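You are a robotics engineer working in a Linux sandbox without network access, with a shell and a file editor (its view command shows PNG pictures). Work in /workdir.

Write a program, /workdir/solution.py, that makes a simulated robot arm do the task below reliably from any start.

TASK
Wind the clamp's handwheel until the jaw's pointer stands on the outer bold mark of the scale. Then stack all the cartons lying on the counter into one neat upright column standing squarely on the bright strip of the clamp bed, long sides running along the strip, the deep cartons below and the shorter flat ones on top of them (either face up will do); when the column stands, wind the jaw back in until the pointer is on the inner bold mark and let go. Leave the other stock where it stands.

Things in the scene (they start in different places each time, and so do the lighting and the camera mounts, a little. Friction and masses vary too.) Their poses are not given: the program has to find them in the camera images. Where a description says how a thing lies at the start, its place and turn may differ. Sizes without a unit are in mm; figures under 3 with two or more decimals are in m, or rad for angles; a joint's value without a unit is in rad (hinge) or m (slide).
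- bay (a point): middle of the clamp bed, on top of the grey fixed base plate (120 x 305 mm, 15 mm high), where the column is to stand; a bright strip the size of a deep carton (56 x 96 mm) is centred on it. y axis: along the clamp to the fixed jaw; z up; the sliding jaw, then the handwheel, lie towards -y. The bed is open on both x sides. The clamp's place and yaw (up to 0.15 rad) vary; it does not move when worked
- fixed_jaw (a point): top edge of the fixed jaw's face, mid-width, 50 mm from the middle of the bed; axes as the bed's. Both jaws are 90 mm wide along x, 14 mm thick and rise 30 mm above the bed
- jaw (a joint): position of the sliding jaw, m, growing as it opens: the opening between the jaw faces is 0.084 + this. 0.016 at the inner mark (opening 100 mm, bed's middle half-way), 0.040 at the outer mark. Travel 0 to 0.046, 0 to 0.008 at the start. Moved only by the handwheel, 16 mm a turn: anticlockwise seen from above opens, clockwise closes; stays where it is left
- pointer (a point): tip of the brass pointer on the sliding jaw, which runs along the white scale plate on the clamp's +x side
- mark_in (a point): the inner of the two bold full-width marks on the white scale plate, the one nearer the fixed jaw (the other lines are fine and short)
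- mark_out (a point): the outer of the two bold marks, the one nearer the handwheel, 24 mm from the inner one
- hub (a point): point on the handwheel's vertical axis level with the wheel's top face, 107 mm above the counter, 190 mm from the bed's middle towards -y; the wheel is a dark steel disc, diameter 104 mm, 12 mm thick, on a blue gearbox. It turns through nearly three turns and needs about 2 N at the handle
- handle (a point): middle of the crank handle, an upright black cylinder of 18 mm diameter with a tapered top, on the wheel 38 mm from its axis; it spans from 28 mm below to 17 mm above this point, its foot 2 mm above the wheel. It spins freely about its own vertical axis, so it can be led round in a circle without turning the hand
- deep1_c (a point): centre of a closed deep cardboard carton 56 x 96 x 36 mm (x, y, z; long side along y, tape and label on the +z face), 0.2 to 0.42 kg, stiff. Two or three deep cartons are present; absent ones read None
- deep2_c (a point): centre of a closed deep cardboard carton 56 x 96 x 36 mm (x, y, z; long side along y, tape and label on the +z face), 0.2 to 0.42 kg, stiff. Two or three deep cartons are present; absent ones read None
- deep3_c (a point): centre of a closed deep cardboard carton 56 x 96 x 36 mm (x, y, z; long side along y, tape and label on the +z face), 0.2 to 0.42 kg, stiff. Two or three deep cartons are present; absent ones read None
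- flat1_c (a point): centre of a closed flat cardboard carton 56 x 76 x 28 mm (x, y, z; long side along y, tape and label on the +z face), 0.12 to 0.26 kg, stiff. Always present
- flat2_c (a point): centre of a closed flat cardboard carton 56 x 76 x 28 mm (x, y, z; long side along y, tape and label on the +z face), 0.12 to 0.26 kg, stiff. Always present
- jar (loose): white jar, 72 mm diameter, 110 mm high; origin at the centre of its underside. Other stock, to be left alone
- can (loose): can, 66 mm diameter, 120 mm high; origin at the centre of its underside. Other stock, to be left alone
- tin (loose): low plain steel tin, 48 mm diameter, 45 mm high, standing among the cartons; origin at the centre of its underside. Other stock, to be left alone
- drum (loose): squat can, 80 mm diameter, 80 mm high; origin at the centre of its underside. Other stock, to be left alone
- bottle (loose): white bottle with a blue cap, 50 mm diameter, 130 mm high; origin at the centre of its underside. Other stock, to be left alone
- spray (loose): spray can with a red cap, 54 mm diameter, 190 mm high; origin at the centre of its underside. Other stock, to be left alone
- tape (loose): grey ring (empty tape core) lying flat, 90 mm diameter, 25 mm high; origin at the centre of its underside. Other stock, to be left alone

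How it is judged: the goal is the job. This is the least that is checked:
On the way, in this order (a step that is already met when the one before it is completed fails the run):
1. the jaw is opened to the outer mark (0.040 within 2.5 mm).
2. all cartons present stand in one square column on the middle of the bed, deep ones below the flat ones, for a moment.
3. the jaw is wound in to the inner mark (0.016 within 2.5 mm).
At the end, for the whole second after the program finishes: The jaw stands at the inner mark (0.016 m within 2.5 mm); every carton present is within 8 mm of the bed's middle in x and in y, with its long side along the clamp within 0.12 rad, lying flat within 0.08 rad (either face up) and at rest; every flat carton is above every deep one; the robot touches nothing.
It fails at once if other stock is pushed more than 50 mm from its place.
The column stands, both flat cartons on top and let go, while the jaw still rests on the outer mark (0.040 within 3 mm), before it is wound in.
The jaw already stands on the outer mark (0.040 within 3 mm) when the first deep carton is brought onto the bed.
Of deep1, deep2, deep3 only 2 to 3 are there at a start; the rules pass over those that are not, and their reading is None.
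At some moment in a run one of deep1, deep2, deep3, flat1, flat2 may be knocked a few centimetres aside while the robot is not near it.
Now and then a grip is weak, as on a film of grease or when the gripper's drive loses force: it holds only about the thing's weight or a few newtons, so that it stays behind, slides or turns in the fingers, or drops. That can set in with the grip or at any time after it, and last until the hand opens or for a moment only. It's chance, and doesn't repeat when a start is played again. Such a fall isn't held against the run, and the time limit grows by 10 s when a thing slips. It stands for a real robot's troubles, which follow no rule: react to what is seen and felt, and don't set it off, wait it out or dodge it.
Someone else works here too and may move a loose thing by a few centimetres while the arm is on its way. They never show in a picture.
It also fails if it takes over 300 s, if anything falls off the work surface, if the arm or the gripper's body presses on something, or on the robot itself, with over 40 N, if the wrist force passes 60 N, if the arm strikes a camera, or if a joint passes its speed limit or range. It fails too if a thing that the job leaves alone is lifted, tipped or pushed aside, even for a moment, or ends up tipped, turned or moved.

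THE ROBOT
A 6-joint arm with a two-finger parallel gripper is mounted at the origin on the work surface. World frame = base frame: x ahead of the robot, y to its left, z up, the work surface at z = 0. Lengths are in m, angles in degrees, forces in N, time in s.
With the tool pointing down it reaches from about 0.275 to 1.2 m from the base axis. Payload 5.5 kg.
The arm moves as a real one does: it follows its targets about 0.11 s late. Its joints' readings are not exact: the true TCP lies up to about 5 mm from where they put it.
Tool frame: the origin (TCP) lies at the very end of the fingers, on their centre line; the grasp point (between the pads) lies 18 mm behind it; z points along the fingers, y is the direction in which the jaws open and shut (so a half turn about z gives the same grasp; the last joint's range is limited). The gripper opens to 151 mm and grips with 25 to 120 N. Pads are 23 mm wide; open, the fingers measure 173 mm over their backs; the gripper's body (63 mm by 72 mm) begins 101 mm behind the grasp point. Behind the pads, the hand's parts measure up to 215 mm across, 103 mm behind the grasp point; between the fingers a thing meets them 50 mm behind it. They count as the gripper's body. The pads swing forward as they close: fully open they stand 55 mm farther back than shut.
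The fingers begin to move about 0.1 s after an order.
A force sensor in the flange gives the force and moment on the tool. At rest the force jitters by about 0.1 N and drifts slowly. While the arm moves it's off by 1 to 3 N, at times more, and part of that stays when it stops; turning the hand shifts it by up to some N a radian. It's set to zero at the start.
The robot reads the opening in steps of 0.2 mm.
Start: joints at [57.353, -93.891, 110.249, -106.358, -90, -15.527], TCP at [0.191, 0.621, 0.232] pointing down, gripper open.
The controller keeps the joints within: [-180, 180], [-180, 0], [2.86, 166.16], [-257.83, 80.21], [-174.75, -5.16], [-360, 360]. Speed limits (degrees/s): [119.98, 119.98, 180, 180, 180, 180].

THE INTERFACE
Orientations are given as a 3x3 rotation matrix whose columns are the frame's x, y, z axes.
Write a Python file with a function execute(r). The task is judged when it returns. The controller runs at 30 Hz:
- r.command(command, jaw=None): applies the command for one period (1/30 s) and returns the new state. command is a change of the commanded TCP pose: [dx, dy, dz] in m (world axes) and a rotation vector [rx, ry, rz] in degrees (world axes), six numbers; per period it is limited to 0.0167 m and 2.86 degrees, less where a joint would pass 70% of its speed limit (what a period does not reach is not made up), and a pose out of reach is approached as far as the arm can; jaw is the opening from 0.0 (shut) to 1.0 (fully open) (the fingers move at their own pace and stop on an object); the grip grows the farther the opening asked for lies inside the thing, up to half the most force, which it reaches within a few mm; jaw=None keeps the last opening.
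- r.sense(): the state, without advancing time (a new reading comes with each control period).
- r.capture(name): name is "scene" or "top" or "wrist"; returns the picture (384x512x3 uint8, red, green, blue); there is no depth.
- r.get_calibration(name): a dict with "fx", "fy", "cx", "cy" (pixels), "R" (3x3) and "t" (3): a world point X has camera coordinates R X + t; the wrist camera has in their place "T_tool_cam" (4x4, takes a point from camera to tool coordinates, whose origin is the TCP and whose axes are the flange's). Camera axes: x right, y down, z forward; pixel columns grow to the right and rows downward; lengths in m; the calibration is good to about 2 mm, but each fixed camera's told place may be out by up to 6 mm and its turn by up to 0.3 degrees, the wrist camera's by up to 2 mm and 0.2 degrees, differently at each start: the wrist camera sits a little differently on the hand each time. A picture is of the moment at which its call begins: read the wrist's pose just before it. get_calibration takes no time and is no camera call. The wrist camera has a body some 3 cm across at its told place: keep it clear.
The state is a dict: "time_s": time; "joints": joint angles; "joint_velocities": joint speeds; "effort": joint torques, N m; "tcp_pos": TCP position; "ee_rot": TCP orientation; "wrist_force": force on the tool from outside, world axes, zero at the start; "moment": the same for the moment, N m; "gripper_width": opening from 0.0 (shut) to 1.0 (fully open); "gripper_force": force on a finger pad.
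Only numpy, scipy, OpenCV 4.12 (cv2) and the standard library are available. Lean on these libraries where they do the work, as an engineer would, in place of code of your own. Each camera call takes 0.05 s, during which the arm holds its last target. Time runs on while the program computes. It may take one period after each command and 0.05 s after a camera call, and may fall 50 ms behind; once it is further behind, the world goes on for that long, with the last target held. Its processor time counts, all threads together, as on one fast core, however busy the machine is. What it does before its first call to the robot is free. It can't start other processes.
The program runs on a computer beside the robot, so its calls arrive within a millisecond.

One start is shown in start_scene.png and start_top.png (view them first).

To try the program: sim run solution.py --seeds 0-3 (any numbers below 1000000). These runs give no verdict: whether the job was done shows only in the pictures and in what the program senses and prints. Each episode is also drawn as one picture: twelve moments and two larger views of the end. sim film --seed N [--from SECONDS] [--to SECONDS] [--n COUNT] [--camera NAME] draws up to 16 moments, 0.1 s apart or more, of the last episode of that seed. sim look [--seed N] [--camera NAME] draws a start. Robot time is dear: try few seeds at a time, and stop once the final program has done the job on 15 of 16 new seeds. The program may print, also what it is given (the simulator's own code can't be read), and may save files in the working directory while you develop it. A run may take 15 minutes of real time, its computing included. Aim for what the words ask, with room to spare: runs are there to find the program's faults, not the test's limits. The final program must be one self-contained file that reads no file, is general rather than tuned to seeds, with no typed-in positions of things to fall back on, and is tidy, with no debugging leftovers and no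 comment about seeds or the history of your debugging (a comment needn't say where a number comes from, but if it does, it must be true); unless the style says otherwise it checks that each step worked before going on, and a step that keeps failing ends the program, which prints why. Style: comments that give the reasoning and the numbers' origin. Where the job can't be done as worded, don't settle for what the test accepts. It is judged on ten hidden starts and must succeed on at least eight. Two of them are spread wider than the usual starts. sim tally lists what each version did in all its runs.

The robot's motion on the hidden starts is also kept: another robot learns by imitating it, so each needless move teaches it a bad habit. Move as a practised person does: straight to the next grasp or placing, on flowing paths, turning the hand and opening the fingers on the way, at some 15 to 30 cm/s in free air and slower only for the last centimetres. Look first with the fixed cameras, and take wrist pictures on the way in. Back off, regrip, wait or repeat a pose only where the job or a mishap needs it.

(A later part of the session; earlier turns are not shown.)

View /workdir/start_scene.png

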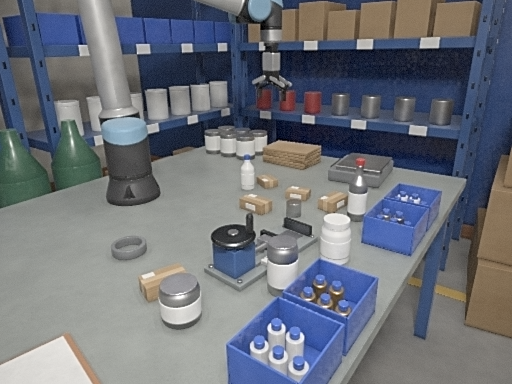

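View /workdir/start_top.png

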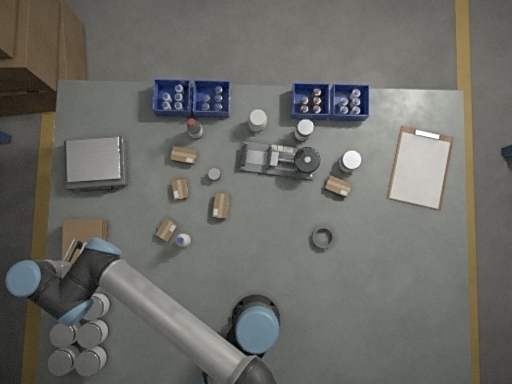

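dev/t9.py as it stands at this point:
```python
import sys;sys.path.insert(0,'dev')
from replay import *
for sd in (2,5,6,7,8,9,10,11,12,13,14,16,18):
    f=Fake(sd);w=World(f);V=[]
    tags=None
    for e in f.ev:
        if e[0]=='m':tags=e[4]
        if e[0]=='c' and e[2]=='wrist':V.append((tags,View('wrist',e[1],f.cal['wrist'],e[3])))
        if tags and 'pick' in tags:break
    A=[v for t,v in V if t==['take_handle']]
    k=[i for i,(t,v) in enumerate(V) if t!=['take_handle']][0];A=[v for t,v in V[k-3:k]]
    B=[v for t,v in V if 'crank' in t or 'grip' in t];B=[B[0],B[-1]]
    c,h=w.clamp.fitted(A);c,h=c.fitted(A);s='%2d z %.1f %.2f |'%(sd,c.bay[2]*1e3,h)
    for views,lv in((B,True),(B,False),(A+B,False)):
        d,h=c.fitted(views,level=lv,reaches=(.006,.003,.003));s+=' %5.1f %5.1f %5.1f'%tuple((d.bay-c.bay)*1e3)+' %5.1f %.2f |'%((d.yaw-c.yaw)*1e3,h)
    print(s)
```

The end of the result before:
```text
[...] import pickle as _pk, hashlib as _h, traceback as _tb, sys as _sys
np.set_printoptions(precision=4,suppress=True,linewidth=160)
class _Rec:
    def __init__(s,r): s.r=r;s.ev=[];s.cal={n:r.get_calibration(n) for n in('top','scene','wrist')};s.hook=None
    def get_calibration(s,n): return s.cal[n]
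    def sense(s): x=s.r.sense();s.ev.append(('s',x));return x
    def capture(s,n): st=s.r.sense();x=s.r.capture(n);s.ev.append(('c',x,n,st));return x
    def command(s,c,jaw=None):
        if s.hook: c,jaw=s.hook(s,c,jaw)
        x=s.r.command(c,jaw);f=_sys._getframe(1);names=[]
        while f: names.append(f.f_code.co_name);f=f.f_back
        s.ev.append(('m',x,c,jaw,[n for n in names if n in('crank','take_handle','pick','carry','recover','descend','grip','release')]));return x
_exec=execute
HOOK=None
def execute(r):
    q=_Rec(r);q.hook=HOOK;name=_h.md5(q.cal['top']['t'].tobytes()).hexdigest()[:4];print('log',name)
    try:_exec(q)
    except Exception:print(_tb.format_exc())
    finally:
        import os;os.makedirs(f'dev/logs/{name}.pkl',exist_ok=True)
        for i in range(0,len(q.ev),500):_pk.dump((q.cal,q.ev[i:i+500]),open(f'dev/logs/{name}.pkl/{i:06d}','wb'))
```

```bash
cd /workdir; grep -A1 'anchor\|^seed' dev/all.txt | grep 'anchor\|^seed\|wrist' | tail -90; python3 dev/t9.py
```

```text
           anchor [ 1.2 -0.  -0. ] 0.96
           anchor [-1.3  0.6 -0. ] 0.99
           wrist [  0.  -1. 150.] [0.2 0.5 0.7 0.1 4.2 1.3 0.1 1. ]
           anchor [-0.7  0.6 -0. ] 1.0
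           anchor [ 0.5 -1.8 -0. ] 0.55
seed 8: ran (56.85 s, 0.37 s of it while the program computed)
  peaks (forces smoothed over 0.04 s; joint_speed as a share of its limit): {'wrist_N': 17.47, 'joint_speed': 0.46}; upsets: ['flat1 knocked at 17.2 s', 'deep1 was moved 16 mm at 19.8 s']
           anchor [-0.8  1.4 -0. ] 0.99
           wrist [  0.  -1. 150.] [0.1 0.1 0.3 0.5 0.2 0.  1.4 1.1]
seed 9: ran (62.36 s, 0.21 s of it while the program computed)
  peaks (forces smoothed over 0.04 s; joint_speed as a share of its limit): {'wrist_N': 20.73, 'joint_speed': 0.46}; upsets: ['deep1 was moved 22 mm at 32.6 s', 'flat2 knocked at 43.2 s']
           anchor [-1.3  1.3 -0. ] 0.95
           wrist [  0.  -1. 150.] [1.6 0.7 0.2 1.  0.2 0.2 0.9 0.5]
seed 10: ran (77.13 s, 0.96 s of it while the program computed)
  peaks (forces smoothed over 0.04 s; joint_speed as a share of its limit): {'wrist_N': 18.02, 'joint_speed': 0.48}; upsets: ['deep3 knocked at 20.0 s']
           anchor [ 0.2  0.5 -0. ] 0.94
           anchor [-0.9 -2.5  0. ] 0.9
           anchor [-0.1  0.7 -0. ] 0.96
           anchor [ 0.4  0.8 -0. ] 1.0
           anchor [-1.3  0.2 -0. ] 0.52
seed 11: ran (59.53 s, 0.24 s of it while the program computed)
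  peaks (forces smoothed over 0.04 s; joint_speed as a share of its limit): {'wrist_N': 26.53, 'joint_speed': 0.52}; upsets: ['flat1 knocked at 25.6 s']
           anchor [-2.3  2.7 -0. ] 0.98
           wrist [ -0.  -1. 150.] [1.1 0.2 0.7 0.1 0.6 1.4 2.3 1.1]
seed 7 drawn, picture: /workdir/pics/film_23_7.png
seed 8 drawn, picture: /workdir/pics/film_23_8.png
seed 9 drawn, picture: /workdir/pics/film_23_9.png
seed 10 drawn, picture: /workdir/pics/film_23_10.png
seed 11 drawn, picture: /workdir/pics/film_23_11.png
seed 13: stopped at 46.95 s: the arm or the gripper's body pressed on something with over 40 N (gripper body/arm wrist3 on spray_c3) (46.95 s, 0.78 s of it while the program computed)
  peaks (forces smoothed over 0.04 s; joint_speed as a share of its limit): {'wrist_N': 44.82, 'joint_speed': 0.57}; upsets: ['deep1 was moved 32 mm at 2.4 s']
           anchor [1.1 0.6 0. ] 0.9
           anchor [0. 0. 0.] 0.0
seed 14: stopped at 300.01 s: out of time (300.01 s, 0.18 s of it while the program computed)
  peaks (forces smoothed over 0.04 s; joint_speed as a share of its limit): {'wrist_N': 52.44, 'joint_speed': 0.69}; upsets: ['flat1 knocked at 52.5 s']
seed 13 drawn, picture: /workdir/pics/film_25_13.png
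seed 14 drawn, picture: /workdir/pics/film_25_14.png
seed 13: ran (106.26 s, 1.01 s of it while the program computed)
  peaks (forces smoothed over 0.04 s; joint_speed as a share of its limit): {'wrist_N': 14.6, 'joint_speed': 0.54}; upsets: ['deep1 was moved 32 mm at 2.4 s', 'deep1 knocked at 53.3 s']
           anchor [-0.3 -1.2 -0. ] 0.68
           anchor [-1.   0.3 -0. ] 0.87
           anchor [ 0.4  2.4 -0. ] 0.72
           anchor [-0.5  0.8 -0. ] 0.38
           anchor [-0.8  0.1 -0. ] 0.99
           wrist [ -0.  -1. 150.] [0.4 1.1 0.5 0.8 1.3 1.7 1.7]
seed 14: ran (121.31 s, 4.53 s of it while the program computed)
  peaks (forces smoothed over 0.04 s; joint_speed as a share of its limit): {'wrist_N': 21.43, 'joint_speed': 0.52}; upsets: ['flat1 knocked at 52.5 s']
           anchor [ 4.   1.6 -0. ] 0.95
           anchor [-0.2  0.2  0. ] 0.05
           anchor [-0.3  5.4 -0. ] 0.5
           anchor [0.4 0.2 0. ] 0.86
           anchor [ 0.   5.7 -0. ] 0.35
           anchor [-0.   1.5 -0. ] 0.4
           anchor [-0.7  1.7 -0. ] 0.45
           anchor [-1.1  5.4 -0. ] 0.35
           anchor [-1.1  5.5 -0. ] 0.35
           anchor [-0.3  1.6 -0. ] 0.45
           anchor [ 0.2  1.6 -0. ] 0.42
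           anchor [-1.5  5.6 -0. ] 0.35
           anchor [-0.5  5.6 -0. ] 0.35
           anchor [-0.4  1.6 -0. ] 0.4
           anchor [-0.1  1.8 -0. ] 0.42
           anchor [-0.9  5.3 -0. ] 0.35
           anchor [-0.7  5.4 -0. ] 0.35
           anchor [-0.6  1.6 -0. ] 0.45
           anchor [-0.7  1.9 -0. ] 0.42
           anchor [-0.   5.4 -0. ] 0.35
           anchor [-0.6  5.5 -0. ] 0.35
           anchor [ 0.1  1.6 -0. ] 0.4
           anchor [-0.7  1.7 -0. ] 0.42
           anchor [-0.3  5.5 -0. ] 0.35
           anchor [-0.2  5.7 -0. ] 0.35
           anchor [-0.7  1.7 -0. ] 0.45
           anchor [-0.5  1.9 -0. ] 0.45
           anchor [-1.2  5.4 -0. ] 0.35
seed 13 drawn, picture: /workdir/pics/film_27_13.png
seed 14 drawn, picture: /workdir/pics/film_27_14.png
seed 15: ran (5.47 s, 0.23 s of it while the program computed)
  peaks (forces smoothed over 0.04 s; joint_speed as a share of its limit): {'wrist_N': 4.05, 'joint_speed': 0.32}
seed 16: ran (60.18 s, 0.33 s of it while the program computed)
  peaks (forces smoothed over 0.04 s; joint_speed as a share of its limit): {'wrist_N': 18.93, 'joint_speed': 0.47}; upsets: ['deep1 was moved 20 mm at 24.1 s']
           anchor [-0.9  0.4 -0. ] 0.99
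           wrist [ -0.  -1. 150.] [1.2 0.5 1.4 0.1 0.5 0.3 1. ]
seed 18: ran (65.22 s, 0.23 s of it while the program computed)
  peaks (forces smoothed over 0.04 s; joint_speed as a share of its limit): {'wrist_N': 18.79, 'joint_speed': 0.51}; upsets: ['deep3 knocked at 8.6 s', 'deep1 was moved 35 mm at 18.7 s']
           anchor [-1.   2.6 -0. ] 0.99
           wrist [  0.  -1. 150.] [1.  2.7 0.5 1.4 3.  2.4 1.7]
seed 15 drawn, picture: /workdir/pics/film_30_15.png
seed 16 drawn, picture: /workdir/pics/film_30_16.png
seed 18 drawn, picture: /workdir/pics/film_30_18.png
 2 z 15.5 0.90 |  -0.5   3.1  -0.0  -0.9 0.91 |  -0.9   3.2  -2.5  -0.1 0.88 |  -0.2   1.6   2.0  -0.3 0.75 |
 5 z 14.5 0.90 |  -1.0   1.1  -0.0   0.3 0.88 |  -1.2   1.2  -1.2   0.5 0.87 |  -0.4   0.8   1.0  -0.2 0.90 |
 6 z 18.2 0.89 |  -0.6   0.6  -0.0  -1.5 0.99 |  -0.7   0.9  -0.9  -1.3 0.99 |  -0.3   0.4   0.3  -1.3 0.91 |
 7 z 16.8 0.91 |  -0.5   1.3  -0.0  -2.5 0.98 |  -0.6   1.4  -0.9  -2.1 0.97 |  -0.2   0.7   0.8  -1.2 0.85 |
 8 z 17.5 0.86 |  -0.5   1.8  -0.0  -0.2 0.98 |  -0.8   2.2  -3.4  -0.1 0.91 |  -0.2   0.9   0.8  -0.5 0.85 |
 9 z 17.4 0.93 |  -1.8   1.5  -0.0   1.4 0.90 |  -2.1   1.7  -2.9   1.9 0.90 |  -0.8   0.7   1.0   1.4 0.78 |
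10 z 15.5 0.90 |  -0.5   1.2  -0.0  -0.3 0.95 |  -0.5   1.2  -0.1  -0.3 0.95 |  -0.2   0.6   0.9  -0.7 0.91 |
11 z 17.1 0.85 |  -2.4   2.8  -0.0   4.4 0.75 |  -2.4   3.7  -3.4   3.6 0.99 |  -0.3   1.5   1.3  -0.5 0.66 |
12 z 17.9 0.90 |  -0.2   0.5  -0.0  -1.5 0.91 |  -0.3   0.7  -0.8  -1.6 0.91 |  -0.1   0.3   0.2  -1.1 0.91 |
13 z 17.8 0.94 |  -0.6   0.4  -0.0  -3.4 0.86 |  -1.0   0.5  -2.1  -2.5 0.92 |  -0.3   0.1  -0.1  -1.0 0.88 |
14 z 17.4 0.91 |  -1.1   0.4  -0.0   1.5 0.80 |  -1.2   0.5  -1.7   1.3 0.81 |  -0.4   0.2   0.1   0.4 0.84 |
16 z 18.4 0.89 |   0.1   0.7  -0.0  -3.1 0.87 |  -0.4   1.2  -2.3  -1.9 0.94 |   0.0   0.4  -0.2  -1.4 0.85 |
18 z 17.8 0.93 |  -0.7   2.8  -0.0  -0.3 0.97 |  -0.7   2.9  -0.6  -0.5 0.97 |  -0.3   1.4   2.0  -0.7 0.83 |
```

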